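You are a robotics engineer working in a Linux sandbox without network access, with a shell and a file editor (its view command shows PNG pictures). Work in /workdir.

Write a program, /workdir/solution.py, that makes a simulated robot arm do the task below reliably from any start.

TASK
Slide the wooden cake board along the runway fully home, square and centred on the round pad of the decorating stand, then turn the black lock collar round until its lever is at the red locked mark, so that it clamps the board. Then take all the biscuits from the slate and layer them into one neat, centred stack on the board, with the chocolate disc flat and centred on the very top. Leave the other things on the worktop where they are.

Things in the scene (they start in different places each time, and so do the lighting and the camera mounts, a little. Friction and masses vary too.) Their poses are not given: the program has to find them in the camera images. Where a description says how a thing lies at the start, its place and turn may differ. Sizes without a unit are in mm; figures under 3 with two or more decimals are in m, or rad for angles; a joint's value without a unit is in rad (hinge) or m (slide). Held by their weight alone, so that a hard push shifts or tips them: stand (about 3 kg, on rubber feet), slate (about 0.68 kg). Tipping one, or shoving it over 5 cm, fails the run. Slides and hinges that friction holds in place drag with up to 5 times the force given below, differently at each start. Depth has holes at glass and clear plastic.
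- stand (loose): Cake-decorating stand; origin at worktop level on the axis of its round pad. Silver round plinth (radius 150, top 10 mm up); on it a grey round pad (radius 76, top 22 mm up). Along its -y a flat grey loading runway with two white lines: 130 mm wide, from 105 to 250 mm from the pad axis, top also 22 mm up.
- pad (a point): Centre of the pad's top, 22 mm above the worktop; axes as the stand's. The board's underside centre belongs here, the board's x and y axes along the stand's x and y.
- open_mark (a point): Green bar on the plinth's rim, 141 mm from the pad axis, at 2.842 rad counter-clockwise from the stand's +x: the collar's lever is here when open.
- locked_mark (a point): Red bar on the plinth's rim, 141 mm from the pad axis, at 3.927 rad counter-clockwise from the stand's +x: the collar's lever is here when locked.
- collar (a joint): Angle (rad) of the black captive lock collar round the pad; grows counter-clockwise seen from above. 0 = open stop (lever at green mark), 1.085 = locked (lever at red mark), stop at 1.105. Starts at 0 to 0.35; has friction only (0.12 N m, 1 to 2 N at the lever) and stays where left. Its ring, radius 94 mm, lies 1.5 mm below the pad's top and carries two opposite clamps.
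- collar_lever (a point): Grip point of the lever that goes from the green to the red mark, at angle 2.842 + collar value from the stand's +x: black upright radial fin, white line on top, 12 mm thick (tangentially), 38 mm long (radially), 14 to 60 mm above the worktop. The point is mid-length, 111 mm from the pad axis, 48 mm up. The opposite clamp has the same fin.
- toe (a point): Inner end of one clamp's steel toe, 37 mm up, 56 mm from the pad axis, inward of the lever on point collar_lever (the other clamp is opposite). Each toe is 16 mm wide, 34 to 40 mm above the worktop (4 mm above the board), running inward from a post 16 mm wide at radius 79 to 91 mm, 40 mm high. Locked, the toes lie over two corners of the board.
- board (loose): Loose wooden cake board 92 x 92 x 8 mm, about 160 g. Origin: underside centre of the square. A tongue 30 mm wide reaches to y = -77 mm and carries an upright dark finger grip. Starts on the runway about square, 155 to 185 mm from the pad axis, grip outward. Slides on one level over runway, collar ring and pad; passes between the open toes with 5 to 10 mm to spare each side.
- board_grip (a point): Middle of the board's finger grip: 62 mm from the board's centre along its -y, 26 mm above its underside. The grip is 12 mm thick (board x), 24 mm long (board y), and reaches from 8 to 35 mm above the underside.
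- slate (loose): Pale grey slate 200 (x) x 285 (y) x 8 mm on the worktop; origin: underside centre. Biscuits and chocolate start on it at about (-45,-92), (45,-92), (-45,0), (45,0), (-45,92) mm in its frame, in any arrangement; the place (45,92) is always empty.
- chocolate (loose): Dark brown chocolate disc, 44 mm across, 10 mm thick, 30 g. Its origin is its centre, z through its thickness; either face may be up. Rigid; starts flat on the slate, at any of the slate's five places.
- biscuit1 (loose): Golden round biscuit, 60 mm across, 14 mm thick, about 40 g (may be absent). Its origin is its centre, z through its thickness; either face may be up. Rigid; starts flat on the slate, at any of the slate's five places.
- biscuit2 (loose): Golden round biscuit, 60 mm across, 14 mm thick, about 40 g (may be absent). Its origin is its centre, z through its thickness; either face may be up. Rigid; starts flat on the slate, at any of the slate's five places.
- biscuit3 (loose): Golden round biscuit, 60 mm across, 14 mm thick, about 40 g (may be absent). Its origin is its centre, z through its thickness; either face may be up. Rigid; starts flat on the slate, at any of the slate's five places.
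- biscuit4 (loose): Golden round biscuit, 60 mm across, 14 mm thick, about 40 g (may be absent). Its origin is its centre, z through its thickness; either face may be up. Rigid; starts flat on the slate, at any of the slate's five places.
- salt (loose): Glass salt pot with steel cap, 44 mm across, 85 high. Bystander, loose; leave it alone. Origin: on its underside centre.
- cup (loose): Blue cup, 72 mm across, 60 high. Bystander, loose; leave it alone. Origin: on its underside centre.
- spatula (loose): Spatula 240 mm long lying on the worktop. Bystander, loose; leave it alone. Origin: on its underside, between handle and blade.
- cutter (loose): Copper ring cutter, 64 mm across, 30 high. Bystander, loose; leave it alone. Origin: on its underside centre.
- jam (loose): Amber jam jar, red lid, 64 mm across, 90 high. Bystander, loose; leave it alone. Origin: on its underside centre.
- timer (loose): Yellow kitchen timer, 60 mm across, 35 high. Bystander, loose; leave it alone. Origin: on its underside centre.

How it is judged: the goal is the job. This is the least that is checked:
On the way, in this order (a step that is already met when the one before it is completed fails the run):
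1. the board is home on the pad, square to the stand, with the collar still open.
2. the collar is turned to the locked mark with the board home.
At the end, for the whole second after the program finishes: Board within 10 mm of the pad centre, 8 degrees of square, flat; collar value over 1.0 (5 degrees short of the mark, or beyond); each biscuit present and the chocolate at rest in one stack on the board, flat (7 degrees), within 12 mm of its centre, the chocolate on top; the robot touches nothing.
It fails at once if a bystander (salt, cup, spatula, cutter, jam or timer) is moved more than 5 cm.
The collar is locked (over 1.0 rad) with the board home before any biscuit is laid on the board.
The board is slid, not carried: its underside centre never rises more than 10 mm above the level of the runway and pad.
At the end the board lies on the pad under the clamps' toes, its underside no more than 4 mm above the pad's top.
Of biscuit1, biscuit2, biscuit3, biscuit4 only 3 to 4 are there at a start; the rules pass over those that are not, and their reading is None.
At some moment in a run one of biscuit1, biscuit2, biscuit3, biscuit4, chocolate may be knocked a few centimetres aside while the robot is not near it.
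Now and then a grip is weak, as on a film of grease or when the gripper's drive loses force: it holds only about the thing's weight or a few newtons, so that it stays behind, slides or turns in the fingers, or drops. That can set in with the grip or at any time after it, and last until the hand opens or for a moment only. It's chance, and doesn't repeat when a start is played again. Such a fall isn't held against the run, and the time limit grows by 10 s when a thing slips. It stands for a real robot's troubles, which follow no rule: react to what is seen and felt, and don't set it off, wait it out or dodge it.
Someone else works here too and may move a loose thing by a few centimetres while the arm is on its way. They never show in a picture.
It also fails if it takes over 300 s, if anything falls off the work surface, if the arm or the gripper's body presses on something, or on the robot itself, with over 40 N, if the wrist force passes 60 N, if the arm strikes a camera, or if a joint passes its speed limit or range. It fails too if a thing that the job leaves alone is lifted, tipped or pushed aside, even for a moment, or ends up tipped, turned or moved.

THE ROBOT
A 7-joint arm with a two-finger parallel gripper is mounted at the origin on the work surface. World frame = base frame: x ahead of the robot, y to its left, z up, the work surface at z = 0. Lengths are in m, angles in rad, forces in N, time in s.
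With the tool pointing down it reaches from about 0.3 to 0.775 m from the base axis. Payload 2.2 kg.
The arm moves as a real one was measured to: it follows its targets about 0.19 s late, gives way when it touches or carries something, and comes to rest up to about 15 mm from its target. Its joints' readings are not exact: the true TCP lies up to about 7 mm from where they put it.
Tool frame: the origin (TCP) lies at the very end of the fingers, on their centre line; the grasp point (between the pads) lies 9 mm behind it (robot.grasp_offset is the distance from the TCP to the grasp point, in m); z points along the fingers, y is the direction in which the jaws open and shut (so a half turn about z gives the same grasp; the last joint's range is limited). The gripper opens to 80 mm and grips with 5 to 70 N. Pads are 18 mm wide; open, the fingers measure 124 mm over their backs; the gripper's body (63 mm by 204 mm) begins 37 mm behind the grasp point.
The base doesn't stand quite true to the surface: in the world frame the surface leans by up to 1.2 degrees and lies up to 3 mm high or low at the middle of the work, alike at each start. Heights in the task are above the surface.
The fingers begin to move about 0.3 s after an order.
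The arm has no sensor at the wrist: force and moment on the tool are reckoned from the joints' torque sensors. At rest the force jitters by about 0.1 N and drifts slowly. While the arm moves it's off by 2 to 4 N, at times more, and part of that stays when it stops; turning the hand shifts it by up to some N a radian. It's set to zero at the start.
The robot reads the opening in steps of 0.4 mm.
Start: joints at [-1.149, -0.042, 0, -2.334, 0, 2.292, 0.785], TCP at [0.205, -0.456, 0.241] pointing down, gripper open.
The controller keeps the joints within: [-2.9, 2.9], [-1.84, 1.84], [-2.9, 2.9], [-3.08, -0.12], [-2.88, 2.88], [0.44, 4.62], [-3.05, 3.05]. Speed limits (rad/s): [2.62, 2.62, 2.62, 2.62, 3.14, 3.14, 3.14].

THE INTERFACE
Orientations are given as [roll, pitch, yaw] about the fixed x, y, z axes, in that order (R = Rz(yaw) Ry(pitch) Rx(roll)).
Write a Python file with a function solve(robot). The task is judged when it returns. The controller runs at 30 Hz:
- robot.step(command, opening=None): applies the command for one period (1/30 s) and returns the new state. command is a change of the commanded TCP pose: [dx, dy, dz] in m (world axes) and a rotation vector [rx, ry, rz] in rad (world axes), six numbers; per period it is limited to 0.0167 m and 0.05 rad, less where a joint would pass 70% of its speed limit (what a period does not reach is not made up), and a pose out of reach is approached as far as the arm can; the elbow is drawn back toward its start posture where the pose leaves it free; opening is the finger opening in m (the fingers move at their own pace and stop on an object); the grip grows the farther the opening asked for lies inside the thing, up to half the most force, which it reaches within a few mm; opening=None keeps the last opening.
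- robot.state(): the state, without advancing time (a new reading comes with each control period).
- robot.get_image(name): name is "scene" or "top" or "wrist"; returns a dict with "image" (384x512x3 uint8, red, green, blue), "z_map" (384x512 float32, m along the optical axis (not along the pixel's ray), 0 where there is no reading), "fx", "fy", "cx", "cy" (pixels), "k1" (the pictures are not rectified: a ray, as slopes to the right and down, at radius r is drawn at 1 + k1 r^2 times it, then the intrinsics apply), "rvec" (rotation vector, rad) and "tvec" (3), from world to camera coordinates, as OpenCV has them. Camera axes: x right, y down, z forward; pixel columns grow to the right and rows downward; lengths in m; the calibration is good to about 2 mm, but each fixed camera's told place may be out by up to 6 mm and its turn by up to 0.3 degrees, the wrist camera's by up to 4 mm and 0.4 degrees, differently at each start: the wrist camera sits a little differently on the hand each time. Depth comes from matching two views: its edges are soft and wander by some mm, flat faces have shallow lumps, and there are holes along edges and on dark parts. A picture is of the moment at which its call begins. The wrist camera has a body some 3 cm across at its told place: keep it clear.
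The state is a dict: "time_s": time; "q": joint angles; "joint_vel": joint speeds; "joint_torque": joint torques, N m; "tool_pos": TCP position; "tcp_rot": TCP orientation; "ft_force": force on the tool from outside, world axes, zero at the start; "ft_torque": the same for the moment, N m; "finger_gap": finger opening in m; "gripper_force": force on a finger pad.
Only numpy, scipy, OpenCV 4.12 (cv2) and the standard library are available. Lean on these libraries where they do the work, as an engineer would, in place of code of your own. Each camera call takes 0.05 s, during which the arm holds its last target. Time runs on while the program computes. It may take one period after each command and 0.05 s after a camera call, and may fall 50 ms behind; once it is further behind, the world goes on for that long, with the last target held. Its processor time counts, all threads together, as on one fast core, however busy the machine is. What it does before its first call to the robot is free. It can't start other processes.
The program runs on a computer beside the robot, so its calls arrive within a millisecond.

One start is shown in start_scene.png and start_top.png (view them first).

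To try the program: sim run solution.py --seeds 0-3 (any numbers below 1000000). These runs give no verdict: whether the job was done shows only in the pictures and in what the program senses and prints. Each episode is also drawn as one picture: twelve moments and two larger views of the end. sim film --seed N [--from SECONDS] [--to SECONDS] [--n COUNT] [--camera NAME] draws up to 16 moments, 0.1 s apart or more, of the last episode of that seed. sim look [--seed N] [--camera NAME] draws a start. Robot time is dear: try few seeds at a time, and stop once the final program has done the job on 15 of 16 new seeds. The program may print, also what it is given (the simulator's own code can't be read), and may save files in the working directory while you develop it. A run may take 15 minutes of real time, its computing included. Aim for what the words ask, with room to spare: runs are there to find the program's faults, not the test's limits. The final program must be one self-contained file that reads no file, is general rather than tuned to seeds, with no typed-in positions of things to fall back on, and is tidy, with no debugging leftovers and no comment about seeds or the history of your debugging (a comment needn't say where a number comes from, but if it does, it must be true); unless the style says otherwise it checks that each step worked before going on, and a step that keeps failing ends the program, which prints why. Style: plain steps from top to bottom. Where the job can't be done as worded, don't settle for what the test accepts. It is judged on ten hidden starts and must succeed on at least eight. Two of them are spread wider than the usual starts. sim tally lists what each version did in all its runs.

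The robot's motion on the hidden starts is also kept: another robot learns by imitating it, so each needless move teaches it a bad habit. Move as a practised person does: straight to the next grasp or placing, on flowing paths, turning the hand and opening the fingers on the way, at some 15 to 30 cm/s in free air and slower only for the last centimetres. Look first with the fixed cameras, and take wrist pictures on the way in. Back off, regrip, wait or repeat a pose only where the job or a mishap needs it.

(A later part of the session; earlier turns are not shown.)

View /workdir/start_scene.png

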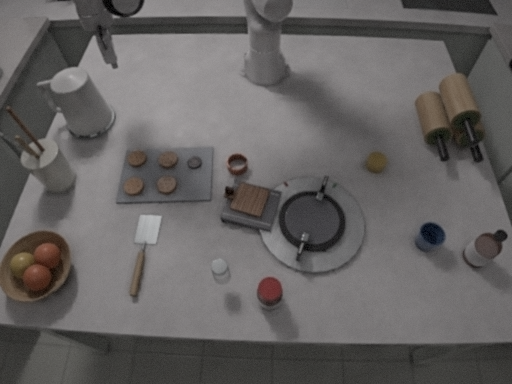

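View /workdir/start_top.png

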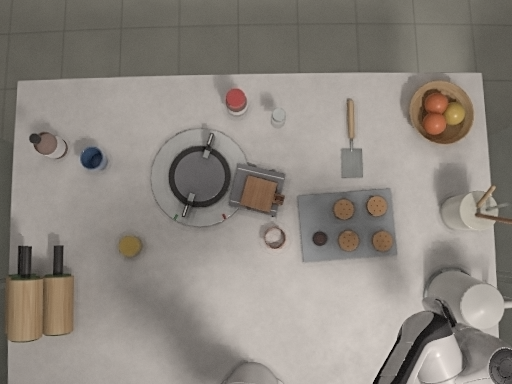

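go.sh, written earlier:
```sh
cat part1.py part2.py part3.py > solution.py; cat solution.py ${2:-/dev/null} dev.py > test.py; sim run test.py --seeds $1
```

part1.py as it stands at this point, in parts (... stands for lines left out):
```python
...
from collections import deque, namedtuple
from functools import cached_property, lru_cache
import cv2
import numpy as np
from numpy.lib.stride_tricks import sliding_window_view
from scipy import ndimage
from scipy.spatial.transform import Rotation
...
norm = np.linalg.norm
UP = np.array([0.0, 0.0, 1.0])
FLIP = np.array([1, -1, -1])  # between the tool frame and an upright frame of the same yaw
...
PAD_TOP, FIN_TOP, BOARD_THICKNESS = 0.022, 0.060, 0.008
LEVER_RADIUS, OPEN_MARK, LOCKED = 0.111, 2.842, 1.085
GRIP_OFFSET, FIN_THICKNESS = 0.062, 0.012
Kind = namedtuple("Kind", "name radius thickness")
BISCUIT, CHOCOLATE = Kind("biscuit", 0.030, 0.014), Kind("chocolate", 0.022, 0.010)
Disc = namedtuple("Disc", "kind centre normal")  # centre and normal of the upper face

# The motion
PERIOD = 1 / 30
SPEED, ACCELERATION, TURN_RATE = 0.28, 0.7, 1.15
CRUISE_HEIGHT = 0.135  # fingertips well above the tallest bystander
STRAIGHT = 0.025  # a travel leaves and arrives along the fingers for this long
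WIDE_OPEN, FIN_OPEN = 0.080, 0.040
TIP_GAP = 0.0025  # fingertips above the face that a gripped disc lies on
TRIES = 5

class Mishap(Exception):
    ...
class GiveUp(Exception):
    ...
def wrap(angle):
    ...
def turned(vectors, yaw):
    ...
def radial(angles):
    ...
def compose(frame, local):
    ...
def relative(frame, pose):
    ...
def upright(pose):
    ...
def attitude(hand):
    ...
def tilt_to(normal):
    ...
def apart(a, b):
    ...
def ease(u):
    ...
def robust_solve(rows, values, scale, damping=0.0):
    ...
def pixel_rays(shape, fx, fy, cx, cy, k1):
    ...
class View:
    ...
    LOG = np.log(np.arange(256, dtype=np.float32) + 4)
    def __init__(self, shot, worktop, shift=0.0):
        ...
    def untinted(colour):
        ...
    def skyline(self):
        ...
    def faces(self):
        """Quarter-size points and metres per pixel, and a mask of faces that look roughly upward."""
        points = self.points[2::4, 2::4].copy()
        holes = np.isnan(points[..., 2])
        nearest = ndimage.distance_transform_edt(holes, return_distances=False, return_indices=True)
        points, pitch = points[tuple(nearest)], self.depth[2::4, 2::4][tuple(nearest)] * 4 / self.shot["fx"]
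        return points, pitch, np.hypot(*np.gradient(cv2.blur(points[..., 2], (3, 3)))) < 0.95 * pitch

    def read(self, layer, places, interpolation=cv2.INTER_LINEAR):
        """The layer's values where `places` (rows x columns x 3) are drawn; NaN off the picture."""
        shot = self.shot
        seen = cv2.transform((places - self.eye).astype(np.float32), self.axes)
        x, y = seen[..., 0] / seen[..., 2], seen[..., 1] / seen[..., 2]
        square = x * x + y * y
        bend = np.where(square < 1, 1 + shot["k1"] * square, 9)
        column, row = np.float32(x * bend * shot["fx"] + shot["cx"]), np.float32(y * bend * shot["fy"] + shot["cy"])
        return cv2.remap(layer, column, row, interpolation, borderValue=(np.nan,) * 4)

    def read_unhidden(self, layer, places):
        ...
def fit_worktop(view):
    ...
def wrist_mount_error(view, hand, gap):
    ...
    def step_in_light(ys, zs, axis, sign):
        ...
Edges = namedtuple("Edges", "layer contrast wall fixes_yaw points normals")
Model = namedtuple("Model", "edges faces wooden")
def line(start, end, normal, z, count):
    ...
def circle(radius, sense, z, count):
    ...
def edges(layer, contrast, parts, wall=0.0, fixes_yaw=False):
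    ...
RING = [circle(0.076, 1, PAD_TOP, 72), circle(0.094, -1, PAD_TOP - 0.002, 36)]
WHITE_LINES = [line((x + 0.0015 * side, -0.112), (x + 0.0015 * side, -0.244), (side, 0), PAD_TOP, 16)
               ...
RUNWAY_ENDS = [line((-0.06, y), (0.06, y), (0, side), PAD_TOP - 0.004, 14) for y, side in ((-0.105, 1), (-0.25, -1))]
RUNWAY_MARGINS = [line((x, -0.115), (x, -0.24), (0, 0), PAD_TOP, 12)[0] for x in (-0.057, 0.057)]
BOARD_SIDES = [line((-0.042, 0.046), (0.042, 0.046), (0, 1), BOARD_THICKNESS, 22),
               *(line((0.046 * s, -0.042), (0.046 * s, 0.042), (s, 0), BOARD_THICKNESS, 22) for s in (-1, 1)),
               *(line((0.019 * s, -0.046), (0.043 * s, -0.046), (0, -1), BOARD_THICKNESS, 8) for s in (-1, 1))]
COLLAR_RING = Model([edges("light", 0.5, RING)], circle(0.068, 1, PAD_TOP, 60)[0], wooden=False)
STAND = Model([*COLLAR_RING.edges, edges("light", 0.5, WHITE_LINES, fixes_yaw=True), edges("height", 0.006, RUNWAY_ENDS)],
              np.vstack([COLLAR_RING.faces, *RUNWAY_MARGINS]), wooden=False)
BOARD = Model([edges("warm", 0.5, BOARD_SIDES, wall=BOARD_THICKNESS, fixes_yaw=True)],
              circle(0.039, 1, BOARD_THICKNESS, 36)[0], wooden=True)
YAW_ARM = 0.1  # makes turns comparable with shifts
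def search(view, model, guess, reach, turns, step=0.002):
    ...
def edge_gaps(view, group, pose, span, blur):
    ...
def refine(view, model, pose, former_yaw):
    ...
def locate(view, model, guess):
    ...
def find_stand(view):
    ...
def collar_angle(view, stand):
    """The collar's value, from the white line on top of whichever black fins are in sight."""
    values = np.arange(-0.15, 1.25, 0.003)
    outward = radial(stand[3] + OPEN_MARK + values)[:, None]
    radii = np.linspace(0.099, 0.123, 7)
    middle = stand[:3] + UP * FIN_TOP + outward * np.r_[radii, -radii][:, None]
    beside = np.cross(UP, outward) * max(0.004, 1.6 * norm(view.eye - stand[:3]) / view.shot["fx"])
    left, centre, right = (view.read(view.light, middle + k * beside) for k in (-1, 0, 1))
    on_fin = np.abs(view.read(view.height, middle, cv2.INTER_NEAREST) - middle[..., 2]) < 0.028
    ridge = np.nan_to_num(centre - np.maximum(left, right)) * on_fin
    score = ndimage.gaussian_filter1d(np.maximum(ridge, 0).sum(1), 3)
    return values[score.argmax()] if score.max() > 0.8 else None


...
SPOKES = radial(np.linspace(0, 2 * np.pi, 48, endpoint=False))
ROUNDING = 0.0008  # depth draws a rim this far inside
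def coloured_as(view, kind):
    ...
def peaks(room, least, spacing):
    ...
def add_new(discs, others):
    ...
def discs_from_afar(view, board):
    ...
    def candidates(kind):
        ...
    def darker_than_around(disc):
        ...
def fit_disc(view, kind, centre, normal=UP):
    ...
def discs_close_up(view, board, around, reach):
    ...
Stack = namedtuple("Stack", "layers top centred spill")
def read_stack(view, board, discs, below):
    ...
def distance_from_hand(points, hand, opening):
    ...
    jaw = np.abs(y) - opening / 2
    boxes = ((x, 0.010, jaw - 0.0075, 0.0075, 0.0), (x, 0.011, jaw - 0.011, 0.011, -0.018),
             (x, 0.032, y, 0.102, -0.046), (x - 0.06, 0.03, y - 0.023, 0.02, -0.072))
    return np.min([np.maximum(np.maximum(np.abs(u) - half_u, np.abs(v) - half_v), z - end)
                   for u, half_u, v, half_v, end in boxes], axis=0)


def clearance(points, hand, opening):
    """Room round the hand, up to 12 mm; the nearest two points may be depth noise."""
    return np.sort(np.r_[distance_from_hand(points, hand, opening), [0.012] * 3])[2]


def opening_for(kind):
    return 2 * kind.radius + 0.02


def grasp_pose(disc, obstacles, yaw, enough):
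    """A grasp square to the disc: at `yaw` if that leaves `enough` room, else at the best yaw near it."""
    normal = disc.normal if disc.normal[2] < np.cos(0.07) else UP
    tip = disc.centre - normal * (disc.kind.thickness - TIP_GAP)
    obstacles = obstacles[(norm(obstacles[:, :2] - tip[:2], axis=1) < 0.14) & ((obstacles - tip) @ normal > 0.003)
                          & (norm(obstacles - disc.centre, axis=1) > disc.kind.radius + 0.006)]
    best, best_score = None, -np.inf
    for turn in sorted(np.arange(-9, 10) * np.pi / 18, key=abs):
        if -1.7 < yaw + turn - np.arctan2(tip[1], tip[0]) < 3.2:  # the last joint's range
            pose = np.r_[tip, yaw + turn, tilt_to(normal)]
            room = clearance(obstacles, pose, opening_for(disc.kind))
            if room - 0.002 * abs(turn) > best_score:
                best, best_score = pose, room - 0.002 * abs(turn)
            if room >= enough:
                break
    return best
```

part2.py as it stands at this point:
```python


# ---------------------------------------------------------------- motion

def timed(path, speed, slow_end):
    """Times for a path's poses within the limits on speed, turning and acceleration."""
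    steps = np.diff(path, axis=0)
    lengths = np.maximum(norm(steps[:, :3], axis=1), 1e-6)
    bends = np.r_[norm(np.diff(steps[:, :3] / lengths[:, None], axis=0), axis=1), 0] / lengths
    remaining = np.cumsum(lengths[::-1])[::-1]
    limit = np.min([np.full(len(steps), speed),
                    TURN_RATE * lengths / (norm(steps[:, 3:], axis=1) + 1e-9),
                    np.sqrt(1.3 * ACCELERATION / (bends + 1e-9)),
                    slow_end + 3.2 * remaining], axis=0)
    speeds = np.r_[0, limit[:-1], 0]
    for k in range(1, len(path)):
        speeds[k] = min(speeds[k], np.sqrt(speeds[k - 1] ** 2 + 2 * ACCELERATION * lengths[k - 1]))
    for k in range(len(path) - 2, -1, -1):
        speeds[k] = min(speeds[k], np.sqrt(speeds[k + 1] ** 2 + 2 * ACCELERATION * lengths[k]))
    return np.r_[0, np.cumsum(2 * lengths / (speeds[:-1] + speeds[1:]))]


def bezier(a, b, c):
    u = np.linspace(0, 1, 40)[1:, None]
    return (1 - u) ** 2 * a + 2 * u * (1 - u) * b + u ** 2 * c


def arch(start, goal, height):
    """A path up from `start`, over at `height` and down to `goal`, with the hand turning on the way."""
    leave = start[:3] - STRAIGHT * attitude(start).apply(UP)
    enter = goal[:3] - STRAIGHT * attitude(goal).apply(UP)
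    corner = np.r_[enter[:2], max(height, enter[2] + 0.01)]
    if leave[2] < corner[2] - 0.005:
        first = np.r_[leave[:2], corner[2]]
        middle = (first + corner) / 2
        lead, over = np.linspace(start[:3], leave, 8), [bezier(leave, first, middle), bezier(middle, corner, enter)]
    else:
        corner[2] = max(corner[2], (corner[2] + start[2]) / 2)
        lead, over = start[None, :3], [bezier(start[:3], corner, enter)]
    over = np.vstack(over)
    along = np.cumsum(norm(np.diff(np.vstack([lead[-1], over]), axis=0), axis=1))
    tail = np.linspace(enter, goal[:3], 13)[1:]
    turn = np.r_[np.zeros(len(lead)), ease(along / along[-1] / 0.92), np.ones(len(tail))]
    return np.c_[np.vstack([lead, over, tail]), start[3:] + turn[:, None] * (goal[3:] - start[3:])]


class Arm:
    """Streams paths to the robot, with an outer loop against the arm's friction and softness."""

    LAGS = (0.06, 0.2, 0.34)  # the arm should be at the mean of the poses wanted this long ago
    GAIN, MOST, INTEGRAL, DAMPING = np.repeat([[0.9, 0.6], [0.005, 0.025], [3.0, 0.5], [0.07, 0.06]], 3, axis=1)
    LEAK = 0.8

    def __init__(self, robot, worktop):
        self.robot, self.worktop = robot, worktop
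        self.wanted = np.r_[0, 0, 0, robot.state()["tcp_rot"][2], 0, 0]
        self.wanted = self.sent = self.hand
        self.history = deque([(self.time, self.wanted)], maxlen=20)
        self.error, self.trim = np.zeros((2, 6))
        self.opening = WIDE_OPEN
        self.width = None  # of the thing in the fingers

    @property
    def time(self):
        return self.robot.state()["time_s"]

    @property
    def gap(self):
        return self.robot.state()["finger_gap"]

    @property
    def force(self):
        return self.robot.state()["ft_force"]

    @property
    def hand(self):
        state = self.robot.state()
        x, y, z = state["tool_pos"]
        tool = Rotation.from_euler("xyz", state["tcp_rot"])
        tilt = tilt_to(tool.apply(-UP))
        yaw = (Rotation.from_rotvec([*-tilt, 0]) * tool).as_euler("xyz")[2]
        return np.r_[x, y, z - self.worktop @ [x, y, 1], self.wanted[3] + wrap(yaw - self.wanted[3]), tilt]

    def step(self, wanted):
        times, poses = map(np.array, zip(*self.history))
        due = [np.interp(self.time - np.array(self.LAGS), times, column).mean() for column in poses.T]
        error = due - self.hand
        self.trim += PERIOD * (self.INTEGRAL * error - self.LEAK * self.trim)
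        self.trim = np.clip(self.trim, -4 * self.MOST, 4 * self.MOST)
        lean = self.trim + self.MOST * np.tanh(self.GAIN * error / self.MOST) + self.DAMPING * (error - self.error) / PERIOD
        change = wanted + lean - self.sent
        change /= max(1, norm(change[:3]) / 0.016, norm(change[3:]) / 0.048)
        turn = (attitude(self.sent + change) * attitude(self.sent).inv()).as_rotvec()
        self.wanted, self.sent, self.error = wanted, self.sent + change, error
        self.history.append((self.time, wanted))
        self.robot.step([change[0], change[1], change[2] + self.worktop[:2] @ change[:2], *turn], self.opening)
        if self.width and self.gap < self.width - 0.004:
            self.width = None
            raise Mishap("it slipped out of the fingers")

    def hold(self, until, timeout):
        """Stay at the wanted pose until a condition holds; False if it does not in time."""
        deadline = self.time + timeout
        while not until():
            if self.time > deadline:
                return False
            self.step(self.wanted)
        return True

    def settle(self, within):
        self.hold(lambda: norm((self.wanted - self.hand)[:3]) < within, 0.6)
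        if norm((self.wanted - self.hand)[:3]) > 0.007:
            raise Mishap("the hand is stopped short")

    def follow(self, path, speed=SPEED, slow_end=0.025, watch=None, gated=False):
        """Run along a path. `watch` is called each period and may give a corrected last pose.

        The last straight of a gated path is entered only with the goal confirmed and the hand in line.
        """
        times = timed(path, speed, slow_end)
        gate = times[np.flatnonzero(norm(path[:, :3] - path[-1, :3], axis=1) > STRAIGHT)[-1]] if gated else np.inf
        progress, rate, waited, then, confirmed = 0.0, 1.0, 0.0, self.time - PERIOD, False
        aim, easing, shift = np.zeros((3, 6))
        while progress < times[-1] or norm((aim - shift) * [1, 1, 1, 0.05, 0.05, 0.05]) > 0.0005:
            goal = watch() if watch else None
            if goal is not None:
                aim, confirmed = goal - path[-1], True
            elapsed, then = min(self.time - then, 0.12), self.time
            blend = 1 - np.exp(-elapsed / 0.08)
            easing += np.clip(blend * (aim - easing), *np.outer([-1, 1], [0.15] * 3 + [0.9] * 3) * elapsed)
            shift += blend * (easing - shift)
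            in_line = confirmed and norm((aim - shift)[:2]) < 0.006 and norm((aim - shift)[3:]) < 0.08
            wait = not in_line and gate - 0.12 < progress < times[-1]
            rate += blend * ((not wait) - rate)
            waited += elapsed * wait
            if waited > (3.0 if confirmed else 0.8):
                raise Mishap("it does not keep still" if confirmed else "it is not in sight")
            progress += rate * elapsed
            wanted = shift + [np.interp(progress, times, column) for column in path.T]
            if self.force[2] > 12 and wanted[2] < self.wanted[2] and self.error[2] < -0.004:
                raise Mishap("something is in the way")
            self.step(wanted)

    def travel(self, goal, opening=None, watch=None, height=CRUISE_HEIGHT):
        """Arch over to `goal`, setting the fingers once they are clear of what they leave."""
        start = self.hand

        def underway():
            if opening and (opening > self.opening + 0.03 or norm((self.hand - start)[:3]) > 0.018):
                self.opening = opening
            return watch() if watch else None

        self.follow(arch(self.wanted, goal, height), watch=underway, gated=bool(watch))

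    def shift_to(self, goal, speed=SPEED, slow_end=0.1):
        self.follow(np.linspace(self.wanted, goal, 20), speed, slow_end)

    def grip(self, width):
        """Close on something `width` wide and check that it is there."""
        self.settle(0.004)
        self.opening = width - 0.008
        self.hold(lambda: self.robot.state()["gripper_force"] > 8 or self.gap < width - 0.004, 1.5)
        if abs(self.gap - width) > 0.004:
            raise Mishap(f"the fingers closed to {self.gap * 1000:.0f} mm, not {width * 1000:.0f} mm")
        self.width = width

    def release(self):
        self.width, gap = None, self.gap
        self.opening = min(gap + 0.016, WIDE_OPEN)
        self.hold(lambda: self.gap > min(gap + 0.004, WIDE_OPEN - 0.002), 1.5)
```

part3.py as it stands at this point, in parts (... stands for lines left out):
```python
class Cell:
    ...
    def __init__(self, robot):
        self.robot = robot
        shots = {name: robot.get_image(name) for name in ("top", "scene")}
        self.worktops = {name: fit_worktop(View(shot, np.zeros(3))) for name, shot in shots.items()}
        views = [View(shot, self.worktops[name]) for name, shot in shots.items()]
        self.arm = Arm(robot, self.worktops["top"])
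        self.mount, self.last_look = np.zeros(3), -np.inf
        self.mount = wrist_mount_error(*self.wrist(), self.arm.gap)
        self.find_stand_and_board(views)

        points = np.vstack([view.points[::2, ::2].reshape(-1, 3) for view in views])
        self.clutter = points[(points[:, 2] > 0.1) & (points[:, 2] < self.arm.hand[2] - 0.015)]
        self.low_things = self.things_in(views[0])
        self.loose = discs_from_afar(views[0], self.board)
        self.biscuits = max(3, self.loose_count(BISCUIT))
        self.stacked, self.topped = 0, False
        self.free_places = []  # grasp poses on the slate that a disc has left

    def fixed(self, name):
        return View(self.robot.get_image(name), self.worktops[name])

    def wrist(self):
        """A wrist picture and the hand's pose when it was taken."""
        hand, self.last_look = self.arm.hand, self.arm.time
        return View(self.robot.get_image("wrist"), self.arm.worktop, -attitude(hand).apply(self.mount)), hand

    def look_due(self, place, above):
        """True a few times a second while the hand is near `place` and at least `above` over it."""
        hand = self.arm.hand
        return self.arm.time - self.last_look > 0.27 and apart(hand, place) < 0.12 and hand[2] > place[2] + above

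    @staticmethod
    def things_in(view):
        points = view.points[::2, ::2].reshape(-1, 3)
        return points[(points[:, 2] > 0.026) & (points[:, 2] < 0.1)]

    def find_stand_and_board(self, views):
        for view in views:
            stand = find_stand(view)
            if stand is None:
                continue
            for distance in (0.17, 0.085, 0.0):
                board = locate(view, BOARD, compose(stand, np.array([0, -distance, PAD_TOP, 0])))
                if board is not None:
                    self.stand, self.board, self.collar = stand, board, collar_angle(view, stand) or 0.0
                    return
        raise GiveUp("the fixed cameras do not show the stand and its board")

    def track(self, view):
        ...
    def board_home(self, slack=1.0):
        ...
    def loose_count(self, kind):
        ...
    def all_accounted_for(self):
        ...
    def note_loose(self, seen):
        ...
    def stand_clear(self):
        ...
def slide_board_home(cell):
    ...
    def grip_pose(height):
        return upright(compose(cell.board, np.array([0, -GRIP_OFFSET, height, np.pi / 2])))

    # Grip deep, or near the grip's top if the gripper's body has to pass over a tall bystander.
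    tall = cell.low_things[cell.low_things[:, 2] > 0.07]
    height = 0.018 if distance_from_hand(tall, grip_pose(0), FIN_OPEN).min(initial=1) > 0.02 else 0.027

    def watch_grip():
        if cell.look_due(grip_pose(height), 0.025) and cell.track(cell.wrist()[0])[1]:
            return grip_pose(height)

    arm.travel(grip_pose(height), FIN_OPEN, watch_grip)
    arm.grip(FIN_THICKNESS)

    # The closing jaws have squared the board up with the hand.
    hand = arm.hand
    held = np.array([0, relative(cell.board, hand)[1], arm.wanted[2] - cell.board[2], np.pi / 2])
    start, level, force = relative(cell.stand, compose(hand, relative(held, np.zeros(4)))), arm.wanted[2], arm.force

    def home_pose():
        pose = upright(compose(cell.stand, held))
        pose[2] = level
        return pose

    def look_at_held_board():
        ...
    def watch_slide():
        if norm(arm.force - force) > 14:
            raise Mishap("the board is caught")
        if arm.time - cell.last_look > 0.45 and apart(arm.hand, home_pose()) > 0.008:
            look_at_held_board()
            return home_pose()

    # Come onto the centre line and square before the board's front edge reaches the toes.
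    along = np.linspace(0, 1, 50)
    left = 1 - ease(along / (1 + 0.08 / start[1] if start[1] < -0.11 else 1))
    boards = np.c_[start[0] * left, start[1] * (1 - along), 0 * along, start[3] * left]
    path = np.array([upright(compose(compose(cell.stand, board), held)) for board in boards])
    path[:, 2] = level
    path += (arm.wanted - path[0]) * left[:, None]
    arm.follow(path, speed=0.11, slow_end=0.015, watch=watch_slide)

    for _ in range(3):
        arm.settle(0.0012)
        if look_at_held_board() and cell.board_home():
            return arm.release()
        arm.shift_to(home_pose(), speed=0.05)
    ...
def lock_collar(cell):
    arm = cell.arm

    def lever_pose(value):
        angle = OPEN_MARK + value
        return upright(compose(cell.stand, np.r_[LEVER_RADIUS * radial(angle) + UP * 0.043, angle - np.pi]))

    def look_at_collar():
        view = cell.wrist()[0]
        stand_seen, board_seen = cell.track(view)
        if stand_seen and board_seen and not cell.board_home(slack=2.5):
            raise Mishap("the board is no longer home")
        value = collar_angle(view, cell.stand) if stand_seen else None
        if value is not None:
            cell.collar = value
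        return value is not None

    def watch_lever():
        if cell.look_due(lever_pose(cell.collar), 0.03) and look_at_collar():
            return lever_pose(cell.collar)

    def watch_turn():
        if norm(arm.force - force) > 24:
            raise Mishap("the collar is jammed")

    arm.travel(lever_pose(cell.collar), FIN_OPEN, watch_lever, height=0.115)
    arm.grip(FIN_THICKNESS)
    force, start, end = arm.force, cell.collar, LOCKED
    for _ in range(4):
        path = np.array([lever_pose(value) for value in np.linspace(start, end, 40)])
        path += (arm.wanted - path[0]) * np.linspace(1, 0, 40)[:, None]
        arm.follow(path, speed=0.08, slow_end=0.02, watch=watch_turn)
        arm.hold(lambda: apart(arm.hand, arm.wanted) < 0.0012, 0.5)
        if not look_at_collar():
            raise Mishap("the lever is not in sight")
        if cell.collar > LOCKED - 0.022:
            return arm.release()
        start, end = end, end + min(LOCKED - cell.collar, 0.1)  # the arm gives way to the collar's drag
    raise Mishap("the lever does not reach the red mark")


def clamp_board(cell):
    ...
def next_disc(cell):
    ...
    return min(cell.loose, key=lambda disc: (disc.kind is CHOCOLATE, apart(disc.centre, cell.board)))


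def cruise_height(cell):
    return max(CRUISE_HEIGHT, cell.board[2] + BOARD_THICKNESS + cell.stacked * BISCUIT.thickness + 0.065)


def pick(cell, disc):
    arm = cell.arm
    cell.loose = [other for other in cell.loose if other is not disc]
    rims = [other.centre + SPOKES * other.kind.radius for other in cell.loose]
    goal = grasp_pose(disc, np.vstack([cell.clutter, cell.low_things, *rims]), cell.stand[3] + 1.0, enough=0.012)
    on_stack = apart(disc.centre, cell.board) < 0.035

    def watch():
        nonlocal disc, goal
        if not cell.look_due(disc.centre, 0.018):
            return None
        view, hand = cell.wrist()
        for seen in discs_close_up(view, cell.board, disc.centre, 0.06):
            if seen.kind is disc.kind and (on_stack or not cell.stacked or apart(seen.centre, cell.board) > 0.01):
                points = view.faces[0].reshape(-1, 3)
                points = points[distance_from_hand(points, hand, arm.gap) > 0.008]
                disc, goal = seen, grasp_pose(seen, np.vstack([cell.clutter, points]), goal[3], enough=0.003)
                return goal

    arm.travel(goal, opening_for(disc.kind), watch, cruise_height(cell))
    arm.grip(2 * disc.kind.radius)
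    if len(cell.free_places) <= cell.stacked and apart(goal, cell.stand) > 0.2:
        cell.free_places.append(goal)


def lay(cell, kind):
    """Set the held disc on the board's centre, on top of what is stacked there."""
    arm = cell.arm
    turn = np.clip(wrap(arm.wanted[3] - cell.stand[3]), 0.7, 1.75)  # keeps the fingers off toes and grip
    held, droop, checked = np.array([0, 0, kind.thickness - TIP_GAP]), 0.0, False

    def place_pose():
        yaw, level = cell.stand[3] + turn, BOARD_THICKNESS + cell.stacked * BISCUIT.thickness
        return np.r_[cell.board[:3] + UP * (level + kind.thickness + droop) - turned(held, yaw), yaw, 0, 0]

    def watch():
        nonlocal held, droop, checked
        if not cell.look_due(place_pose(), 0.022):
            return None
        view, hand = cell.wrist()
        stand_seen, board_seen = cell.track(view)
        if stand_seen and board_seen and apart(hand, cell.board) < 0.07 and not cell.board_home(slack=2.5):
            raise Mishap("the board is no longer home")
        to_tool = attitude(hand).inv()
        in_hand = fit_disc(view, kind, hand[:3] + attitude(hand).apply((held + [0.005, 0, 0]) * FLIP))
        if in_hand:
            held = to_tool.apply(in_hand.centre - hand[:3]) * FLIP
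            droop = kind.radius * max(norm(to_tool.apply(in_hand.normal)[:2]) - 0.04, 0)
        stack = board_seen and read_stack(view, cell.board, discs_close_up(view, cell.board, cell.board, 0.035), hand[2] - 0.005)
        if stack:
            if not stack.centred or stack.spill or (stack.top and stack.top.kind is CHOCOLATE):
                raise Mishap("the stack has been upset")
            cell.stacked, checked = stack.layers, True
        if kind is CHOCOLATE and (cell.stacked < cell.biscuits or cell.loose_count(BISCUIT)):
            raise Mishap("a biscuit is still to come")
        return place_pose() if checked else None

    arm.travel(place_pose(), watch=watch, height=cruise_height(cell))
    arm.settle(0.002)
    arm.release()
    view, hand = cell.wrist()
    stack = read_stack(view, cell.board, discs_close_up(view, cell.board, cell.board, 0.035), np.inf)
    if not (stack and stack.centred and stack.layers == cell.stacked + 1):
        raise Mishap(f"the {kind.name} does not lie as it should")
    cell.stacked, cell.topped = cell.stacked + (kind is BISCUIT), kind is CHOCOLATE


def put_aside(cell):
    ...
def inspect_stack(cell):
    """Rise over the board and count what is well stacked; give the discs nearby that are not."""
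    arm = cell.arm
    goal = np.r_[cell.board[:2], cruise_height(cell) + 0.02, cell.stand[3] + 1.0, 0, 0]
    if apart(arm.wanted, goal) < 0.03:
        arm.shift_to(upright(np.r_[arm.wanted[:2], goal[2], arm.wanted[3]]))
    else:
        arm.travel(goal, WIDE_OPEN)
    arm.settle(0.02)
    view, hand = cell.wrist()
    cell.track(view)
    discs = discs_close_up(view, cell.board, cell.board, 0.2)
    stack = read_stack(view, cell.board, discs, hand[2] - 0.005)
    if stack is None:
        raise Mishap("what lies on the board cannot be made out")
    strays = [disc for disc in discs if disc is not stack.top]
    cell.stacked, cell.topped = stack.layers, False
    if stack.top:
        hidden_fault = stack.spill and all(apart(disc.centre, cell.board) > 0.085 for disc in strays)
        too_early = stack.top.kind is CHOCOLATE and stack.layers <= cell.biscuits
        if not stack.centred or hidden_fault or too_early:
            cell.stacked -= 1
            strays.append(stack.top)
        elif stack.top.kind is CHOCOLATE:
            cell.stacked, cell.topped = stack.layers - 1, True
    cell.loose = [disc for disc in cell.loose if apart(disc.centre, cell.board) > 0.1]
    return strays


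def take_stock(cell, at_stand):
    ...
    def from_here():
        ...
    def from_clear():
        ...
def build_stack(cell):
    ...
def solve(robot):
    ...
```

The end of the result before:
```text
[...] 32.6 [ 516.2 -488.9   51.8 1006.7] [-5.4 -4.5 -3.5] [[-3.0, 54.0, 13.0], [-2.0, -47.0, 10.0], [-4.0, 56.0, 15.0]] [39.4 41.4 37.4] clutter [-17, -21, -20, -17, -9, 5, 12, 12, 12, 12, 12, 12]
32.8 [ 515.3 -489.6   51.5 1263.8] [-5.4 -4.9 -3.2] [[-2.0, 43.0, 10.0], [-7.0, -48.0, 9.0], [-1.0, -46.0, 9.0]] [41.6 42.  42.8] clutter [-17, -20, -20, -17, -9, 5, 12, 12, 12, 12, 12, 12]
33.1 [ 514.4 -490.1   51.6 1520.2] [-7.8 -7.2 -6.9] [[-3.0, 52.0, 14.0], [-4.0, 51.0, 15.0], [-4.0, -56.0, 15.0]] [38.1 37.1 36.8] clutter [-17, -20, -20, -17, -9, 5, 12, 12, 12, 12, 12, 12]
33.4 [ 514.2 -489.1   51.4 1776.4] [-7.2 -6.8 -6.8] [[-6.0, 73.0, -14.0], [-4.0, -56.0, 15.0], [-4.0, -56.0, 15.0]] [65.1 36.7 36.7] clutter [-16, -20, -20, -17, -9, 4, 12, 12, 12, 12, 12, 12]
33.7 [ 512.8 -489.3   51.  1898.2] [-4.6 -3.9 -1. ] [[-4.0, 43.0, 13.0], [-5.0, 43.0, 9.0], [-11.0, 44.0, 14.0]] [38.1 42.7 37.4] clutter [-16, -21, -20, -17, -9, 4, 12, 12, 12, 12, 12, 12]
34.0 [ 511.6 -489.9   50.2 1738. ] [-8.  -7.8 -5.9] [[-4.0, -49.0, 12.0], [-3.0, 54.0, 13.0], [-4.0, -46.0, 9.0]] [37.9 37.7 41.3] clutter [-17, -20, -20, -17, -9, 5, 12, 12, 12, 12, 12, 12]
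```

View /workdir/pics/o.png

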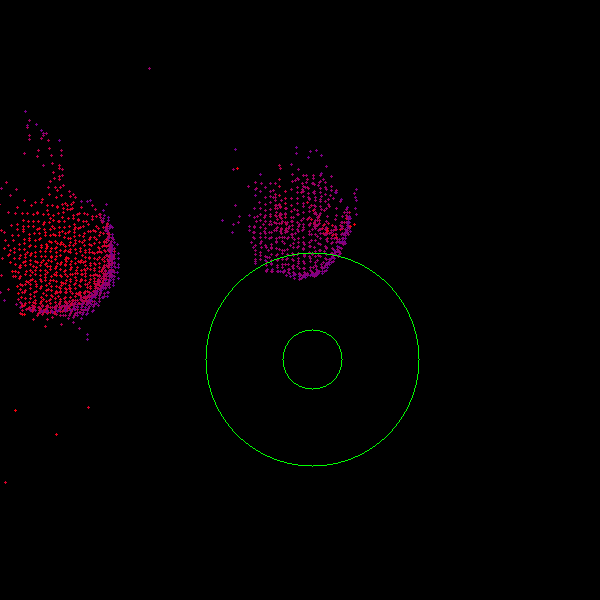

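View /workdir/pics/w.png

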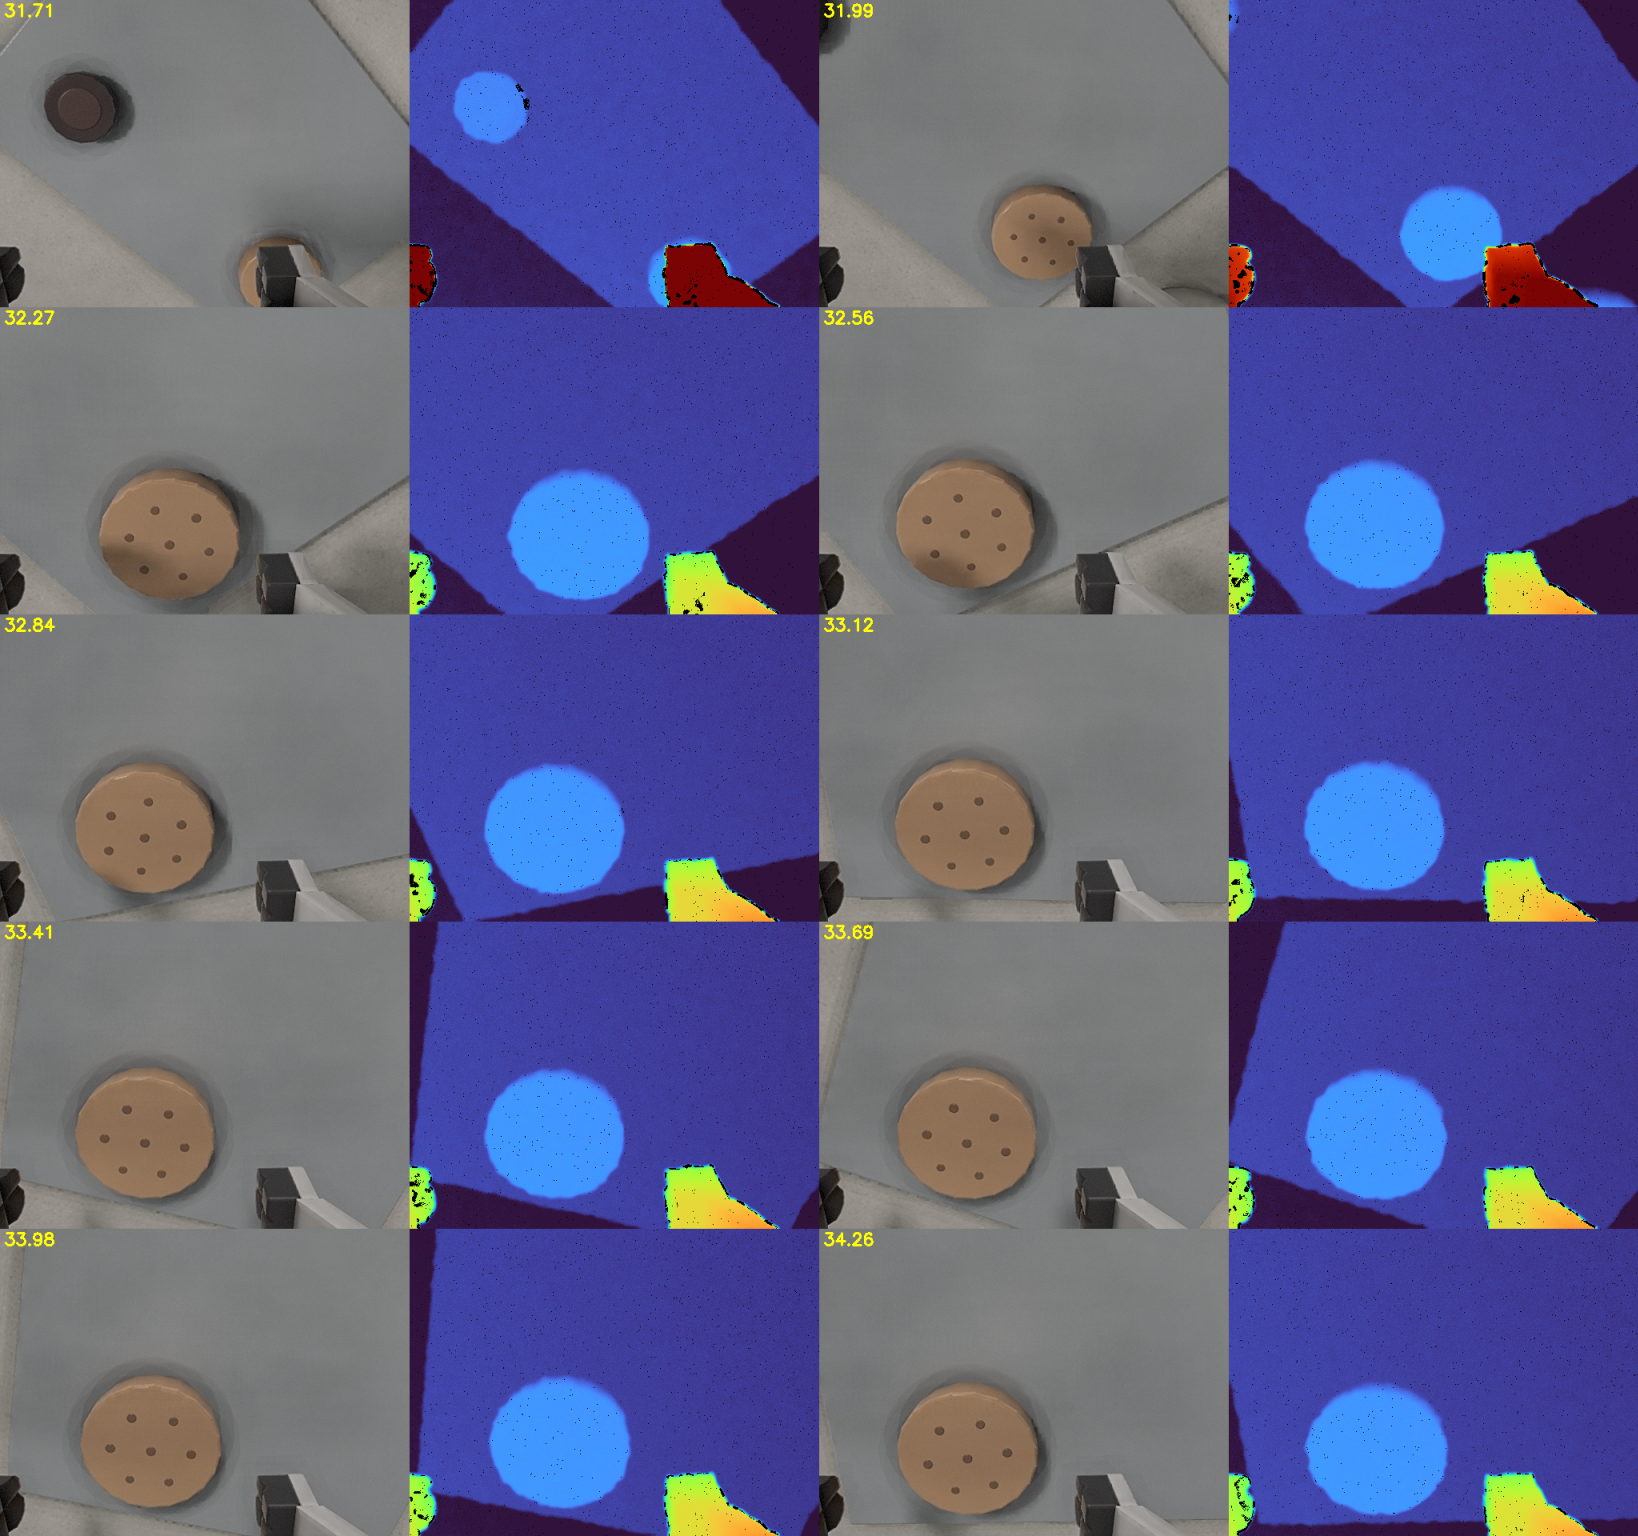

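```bash
cd /workdir; python3 - <<'E'
def rep(a,b):
    global s
    assert a in s,a
    s=s.replace(a,b)
s=open('part1.py').read()
rep("0.28, 0.7, 1.15","0.26, 0.65, 1.15")
rep("TRIES = 5","LOOK_EVERY, LOOK_TAKES = 0.27, 0.05\nTRIES = 5")
rep('''    def read(self, layer''','''    def solid_points(self, stride):
        """The points without those that depth leaves hanging between an edge and its background."""
        nearest = cv2.erode(np.nan_to_num(self.depth, nan=9), np.ones((5, 5), np.uint8))
        solid = self.depth - nearest < 0.003 + 6 * self.depth / self.shot["fx"]
        return np.where(solid[::stride, ::stride, None], self.points[::stride, ::stride], np.nan)

    def read(self, layer''')
a=s.index('def clearance');b=s.index('def opening_for')
s=s[:a]+'''def clearance(points, hand, opening):
    """Room round the hand; the nearest two points may be depth noise."""
    return np.sort(np.r_[distance_from_hand(points, hand, opening), 1, 1, 1])[2]


def without_fingers(view, hand, gap):
    """The points of a wrist picture that are not on or beside the gripper's own fingers."""
    points = view.solid_points(4)
    own = distance_from_hand(points.reshape(-1, 3), hand, gap).reshape(points.shape[:2]) < 0.005
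    return points[~ndimage.binary_dilation(own, iterations=4) & np.isfinite(points[..., 2])]


'''+s[b:]
a=s.index('def grasp_pose')
s=s[:a]+'''def grasp_pose(disc, obstacles, clutter, yaw, enough):
    """A grasp square to the disc: the nearest to `yaw` that leaves `enough` room, else the roomiest."""
    normal = disc.normal if disc.normal[2] < np.cos(0.07) else UP
    tip = disc.centre - normal * (disc.kind.thickness - TIP_GAP)
    obstacles = obstacles[(norm(obstacles[:, :2] - tip[:2], axis=1) < 0.14) & ((obstacles - tip) @ normal > 0.003)
                          & (norm(obstacles - disc.centre, axis=1) > disc.kind.radius + 0.006)]
    clutter = clutter[norm(clutter[:, :2] - tip[:2], axis=1) < 0.2]
    opening, best, best_score = opening_for(disc.kind), None, -np.inf
    for turn in sorted(np.arange(-9, 10) * np.pi / 18, key=abs):
        if -1.7 < yaw + turn - np.arctan2(tip[1], tip[0]) < 3.2:  # the last joint's range
            pose = np.r_[tip, yaw + turn, tilt_to(normal)]
            room = min(clearance(obstacles, pose, opening), clearance(clutter, pose, opening) - 0.015)
            if room >= enough:
                return pose
            if room - 0.003 * abs(turn) > best_score:
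                best, best_score = pose, room - 0.003 * abs(turn)
    return best
'''
open('part1.py','w').write(s)

s=open('part2.py').read()
rep("along[-1] / 0.92","along[-1] / 0.9")
rep('''        self.trim += PERIOD * (self.INTEGRAL''','''        elapsed = np.clip(self.time - times[-1], PERIOD, 0.1)
        self.trim += elapsed * (self.INTEGRAL''')
rep('''        lean = self.trim + self.MOST * np.tanh(self.GAIN * error / self.MOST) + self.DAMPING * (error - self.error) / PERIOD
        change = wanted + lean - self.sent''','''        lean = self.MOST * np.tanh(self.GAIN * error / self.MOST) + self.DAMPING * (error - self.error) / elapsed
        change = wanted + self.trim + lean - self.sent''')
rep("> 0.007:\n","> max(within, 0.007):\n")
a=s.index('    def follow');b=s.index('    def shift_to')
s=s[:a]+'''    def follow(self, path, speed=SPEED, slow_end=0.025, opening=None, look=None, look_for=1.05, gate=0.0,
               max_force=np.inf):
        """Run along a path, setting the fingers to `opening` once under way.

        For the last `look_for` seconds `look` is called a few times a second and may give a better end pose.
        The last `gate` metres are entered only when it has done so and the hand has come into line.
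        """
        times = timed(path, speed, slow_end)
        gate_time = times[norm(path[:, :3] - path[-1, :3], axis=1) > gate][-1] - 0.12 if gate else np.inf
        progress, rate, waited, confirmed = 0.0, 1.0, 0.0, False
        then, looked, force = self.time - PERIOD, -np.inf, self.force
        aim, easing, shift = np.zeros((3, 6))
        while progress < times[-1] or norm((aim - shift) * [1, 1, 1, 0.05, 0.05, 0.05]) > 0.0005:
            elapsed, then = min(self.time - then, 0.12), self.time
            blend = 1 - np.exp(-elapsed / 0.08)
            easing += np.clip(blend * (aim - easing), *np.outer([-1, 1], [0.15] * 3 + [0.9] * 3) * elapsed)
            shift += blend * (easing - shift)
            in_line = confirmed and norm((aim - shift)[:2]) < 0.006 and norm((aim - shift)[3:]) < 0.08
            wait = not in_line and gate_time < progress < times[-1]
            rate += blend * ((not wait) - rate)
            waited += elapsed * wait
            progress += rate * elapsed
            if waited > (3.0 if confirmed else 0.8):
                raise Mishap("it does not keep still" if confirmed else "it is not in sight")
            if opening and progress > 0.25:
                self.opening = opening

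            looking = (look and times[-1] - progress < look_for and self.time - looked > LOOK_EVERY - PERIOD
                       and norm((path[-1] + aim - self.hand)[:3]) > gate + 0.006)
            ahead = progress + (rate * LOOK_TAKES / 2 if looking else 0)  # the target stands still during a picture
            wanted = shift + [np.interp(ahead, times, column) for column in path.T]
            pressing = self.force[2] > 12 and wanted[2] < self.wanted[2] and self.error[2] < -0.004
            if pressing or norm(self.force - force) > max_force:
                raise Mishap("something is in the way")
            self.step(wanted)
            if looking:
                looked, goal = self.time, look()
                if goal is not None:
                    aim, confirmed = goal - path[-1], True

    def travel(self, goal, opening=None, look=None, height=CRUISE_HEIGHT):
        self.follow(arch(self.wanted, goal, height), opening=opening, look=look, gate=STRAIGHT if look else 0.0)

'''+s[b:]
open('part2.py','w').write(s)

s=open('part3.py').read()
rep("        self.mount, self.last_look = np.zeros(3), -np.inf\n","        self.mount = np.zeros(3)\n")
rep("hand, self.last_look = self.arm.hand, self.arm.time","hand = self.arm.hand")
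a=s.index('    def look_due');b=s.index('    def find_stand_and')
s=s[:a]+s[b:]
rep('''        points = np.vstack([view.points[::2, ::2].reshape(-1, 3) for view in views])
''','''        points = np.vstack([view.solid_points(2).reshape(-1, 3) for view in views])
''')
rep("        self.low_things = self.things_in(views[0])\n","        self.low_things = points[(points[:, 2] > 0.028) & (points[:, 2] < 0.1)]\n")
rep('''    def watch_grip():
        if cell.look_due(grip_pose(height), 0.025) and cell.track(cell.wrist()[0])[1]:
            return grip_pose(height)

    arm.travel(grip_pose(height), FIN_OPEN, watch_grip)''','''    def look_at_board():
        _, board_seen = cell.track(cell.wrist()[0])
        return grip_pose(height) if board_seen else None

    arm.travel(grip_pose(height), FIN_OPEN, look_at_board)''')
a=s.index("    start, level, force =");b=s.index("    # Come onto")
s=s[:a]+'''    start = relative(cell.stand, compose(hand, relative(held, np.zeros(4))))
    level = arm.wanted[2] - 0.0015  # a light press keeps the board down on the runway

    def hand_for(board):
        pose = upright(compose(compose(cell.stand, board), held))
        pose[2] = level
        return pose

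    def look_at_held_board():
        view, hand = cell.wrist()
        cell.board = compose(hand, relative(held, np.zeros(4)))
        _, board_seen = cell.track(view)
        if not board_seen:
            return None
        held[:] = relative(cell.board, hand)
        if abs(held[3] - np.pi / 2) > 0.15:
            raise Mishap("the board turned in the fingers")
        return hand_for(np.zeros(4))

'''+s[b:]
rep('''    path = np.array([upright(compose(compose(cell.stand, board), held)) for board in boards])
    path[:, 2] = level
''','''    path = np.array([hand_for(board) for board in boards])
''')
rep("watch=watch_slide)","look=look_at_held_board, look_for=1.6, max_force=14)")
rep('''        if look_at_held_board() and cell.board_home():
            return arm.release()
        arm.shift_to(home_pose(), speed=0.05)''','''        if look_at_held_board() is not None and cell.board_home():
            return arm.release()
        arm.shift_to(hand_for(np.zeros(4)), speed=0.05)''')
a=s.index("        if value is not None:\n            cell.collar");b=s.index("    for _ in range(4):")
s=s[:a]+'''        if value is None:
            return None
        cell.collar = value
        return lever_pose(value)

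    arm.travel(lever_pose(cell.collar), FIN_OPEN, look_at_collar, height=0.115)
    arm.grip(FIN_THICKNESS)
    start, end = cell.collar, LOCKED
'''+s[b:]
rep("watch=watch_turn","max_force=24")
rep("if not look_at_collar():","if look_at_collar() is None:")
rep('''np.vstack([cell.clutter, cell.low_things, *rims]), cell.stand[3] + 1.0, enough=0.012)''','''np.vstack([cell.low_things, *rims]), cell.clutter, laying_yaw(cell), enough=0.010)''')
rep('''    def watch():
        nonlocal disc, goal
        if not cell.look_due(disc.centre, 0.018):
            return None
''','''    def look_at_disc():
        nonlocal disc, goal
''')
rep('''                points = view.faces[0].reshape(-1, 3)
                points = points[distance_from_hand(points, hand, arm.gap) > 0.008]
                disc, goal = seen, grasp_pose(seen, np.vstack([cell.clutter, points]), goal[3], enough=0.003)
''','''                disc = seen
                goal = grasp_pose(disc, without_fingers(view, hand, arm.gap), cell.clutter, goal[3], enough=0.002)
''')
rep("opening_for(disc.kind), watch,","opening_for(disc.kind), look_at_disc,")
rep('''def pick(cell''','''def laying_yaw(cell):
    """The yaw nearest the hand's at which the fingers miss the toes and the board's grip."""
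    return cell.stand[3] + np.clip(cell.arm.wanted[3] - cell.stand[3], 0.7, 1.75)


def pick(cell''')
rep('''    turn = np.clip(wrap(arm.wanted[3] - cell.stand[3]), 0.7, 1.75)  # keeps the fingers off toes and grip
''','''    yaw = laying_yaw(cell)
''')
rep("yaw, level = cell.stand[3] + turn, BOARD","level = BOARD")
rep('''    def watch():
        nonlocal held, droop, checked
        if not cell.look_due(place_pose(), 0.022):
            return None
''','''    def look_at_stack():
        nonlocal held, droop, checked
''')
rep("watch=watch,","look=look_at_stack,")
rep("cruise_height(cell) + 0.02, cell.stand[3] + 1.0,","cruise_height(cell) + 0.02, laying_yaw(cell),")
rep("self.stand, self.board, self.collar = stand, board, collar_angle(view, stand) or 0.0\n                    return","self.stand, self.board = stand, board\n                    self.collar = next(filter(None, (collar_angle(each, find_stand(each)) for each in views)), 0.0)\n                    return") if 0 else None
open('part3.py','w').write(s)
s=open('part1.py').read()
rep("score.max() > 0.8 else None","score.max() > 0.0002 / pixel + 0.1 else None") if 0 else None
rep('''    beside = np.cross(UP, outward) * max(0.004, 1.6 * norm(view.eye - stand[:3]) / view.shot["fx"])''','''    pixel = norm(view.eye - stand[:3]) / view.shot["fx"]
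    beside = np.cross(UP, outward) * max(0.004, 1.6 * pixel)''')
rep("score.max() > 0.8 else None","score.max() > (0.8 if pixel < 0.001 else 0.15) else None")
open('part1.py','w').write(s)
E
cat > verbose.py <<'E'
_TMAX=90
np.set_printoptions(precision=1,suppress=True,linewidth=200)
_rs=read_stack
def read_stack(view,board,discs,below):
    r=_rs(view,board,discs,below)
    if below>.13+board[2] and r and r.top: print('  %.1f'%_R.state()['time_s'],'L',r.layers,r.top.kind.name[0],(r.top.centre-board[:3])*1e3,r.centred,r.spill)
    return r
_cb=clamp_board
def clamp_board(cell):
    _cb(cell);print('  %.1f'%cell.arm.time,'board',relative(cell.stand,cell.board)*1e3,'collar %.3f'%cell.collar)
E
bash go.sh 0-3 verbose.py
```

```text
seed 0: ran (49.67 s, 0.18 s of it while the program computed)
  peaks (forces smoothed over 0.04 s; joint_speed as a share of its limit): {'wrist_N': 9.05, 'joint_speed': 0.44}
  printed:
      13.4 board [ 1.5 -0.8 22.5 20.2] collar 1.080
      20.5 L 1 b [-0.3 -0.8 22.4] True False
      28.3 L 2 b [ 0.  -1.6 36.3] True False
    33.2 s: stacking: it slipped out of the fingers
      33.6 board [ 1.  -0.9 22.1 -3.4] collar 1.080
      40.1 L 3 b [-0.1 -1.4 50.5] True False
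      47.5 L 4 c [-0.  -1.3 60.5] True False
    Done: board clamped, 3 biscuits stacked, chocolate on top.
    data/run_1076249489.pkl t=48.3
seed 1: ran (46.15 s, 0.23 s of it while the program computed)
  peaks (forces smoothed over 0.04 s; joint_speed as a share of its limit): {'wrist_N': 10.75, 'joint_speed': 0.43}
  printed:
      13.1 board [-0.2 -1.6 22.4  6.6] collar 1.077
      20.0 L 1 b [ 0.6 -1.2 22.3] True False
      27.5 L 2 b [ 0.8 -0.9 36.2] True False
      35.6 L 3 b [ 0.6 -1.  49.8] True False
      43.9 L 4 c [ 0.7 -1.5 60.4] True False
    Done: board clamped, 3 biscuits stacked, chocolate on top.
    data/run_1067734900.pkl t=44.7
seed 2: ran (49.95 s, 0.12 s of it while the program computed)
  peaks (forces smoothed over 0.04 s; joint_speed as a share of its limit): {'wrist_N': 8.62, 'joint_speed': 0.46}
  printed:
      12.7 board [ 1.9  0.6 22.3 12.5] collar 1.083
      19.4 L 1 b [ 0.3 -0.7 22. ] True False
      26.4 L 2 b [ 0.5 -1.2 36. ] True False
      33.7 L 3 b [ 0.1 -1.6 49.9] True False
      41.4 L 4 b [ 0.4 -1.4 63.7] True False
      47.8 L 5 c [ 0.3 -1.4 73.9] True False
      48.6 L 5 c [ 1.  -1.9 74.3] True False
    Done: board clamped, 4 biscuits stacked, chocolate on top.
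    data/run_1085597735.pkl t=48.6
seed 3: ran (44.09 s, 0.19 s of it while the program computed)
  peaks (forces smoothed over 0.04 s; joint_speed as a share of its limit): {'wrist_N': 10.42, 'joint_speed': 0.48}
  printed:
      13.1 board [ 1.  -1.3 22.2 33.3] collar 1.083
      19.3 L 1 b [ 0.1 -0.9 21.9] True False
      26.4 L 2 b [ 0.5 -1.1 36.1] True False
      33.8 L 3 b [ 0.5 -1.2 50.5] True False
      41.9 L 4 c [ 0.6 -1.2 60.1] True False
    Done: board clamped, 3 biscuits stacked, chocolate on top.
    data/run_1065891352.pkl t=42.7
seed 0 drawn, picture: /workdir/pics/film_22_0.png
seed 1 drawn, picture: /workdir/pics/film_22_1.png
seed 2 drawn, picture: /workdir/pics/film_22_2.png
seed 3 drawn, picture: /workdir/pics/film_22_3.png
4 run
```

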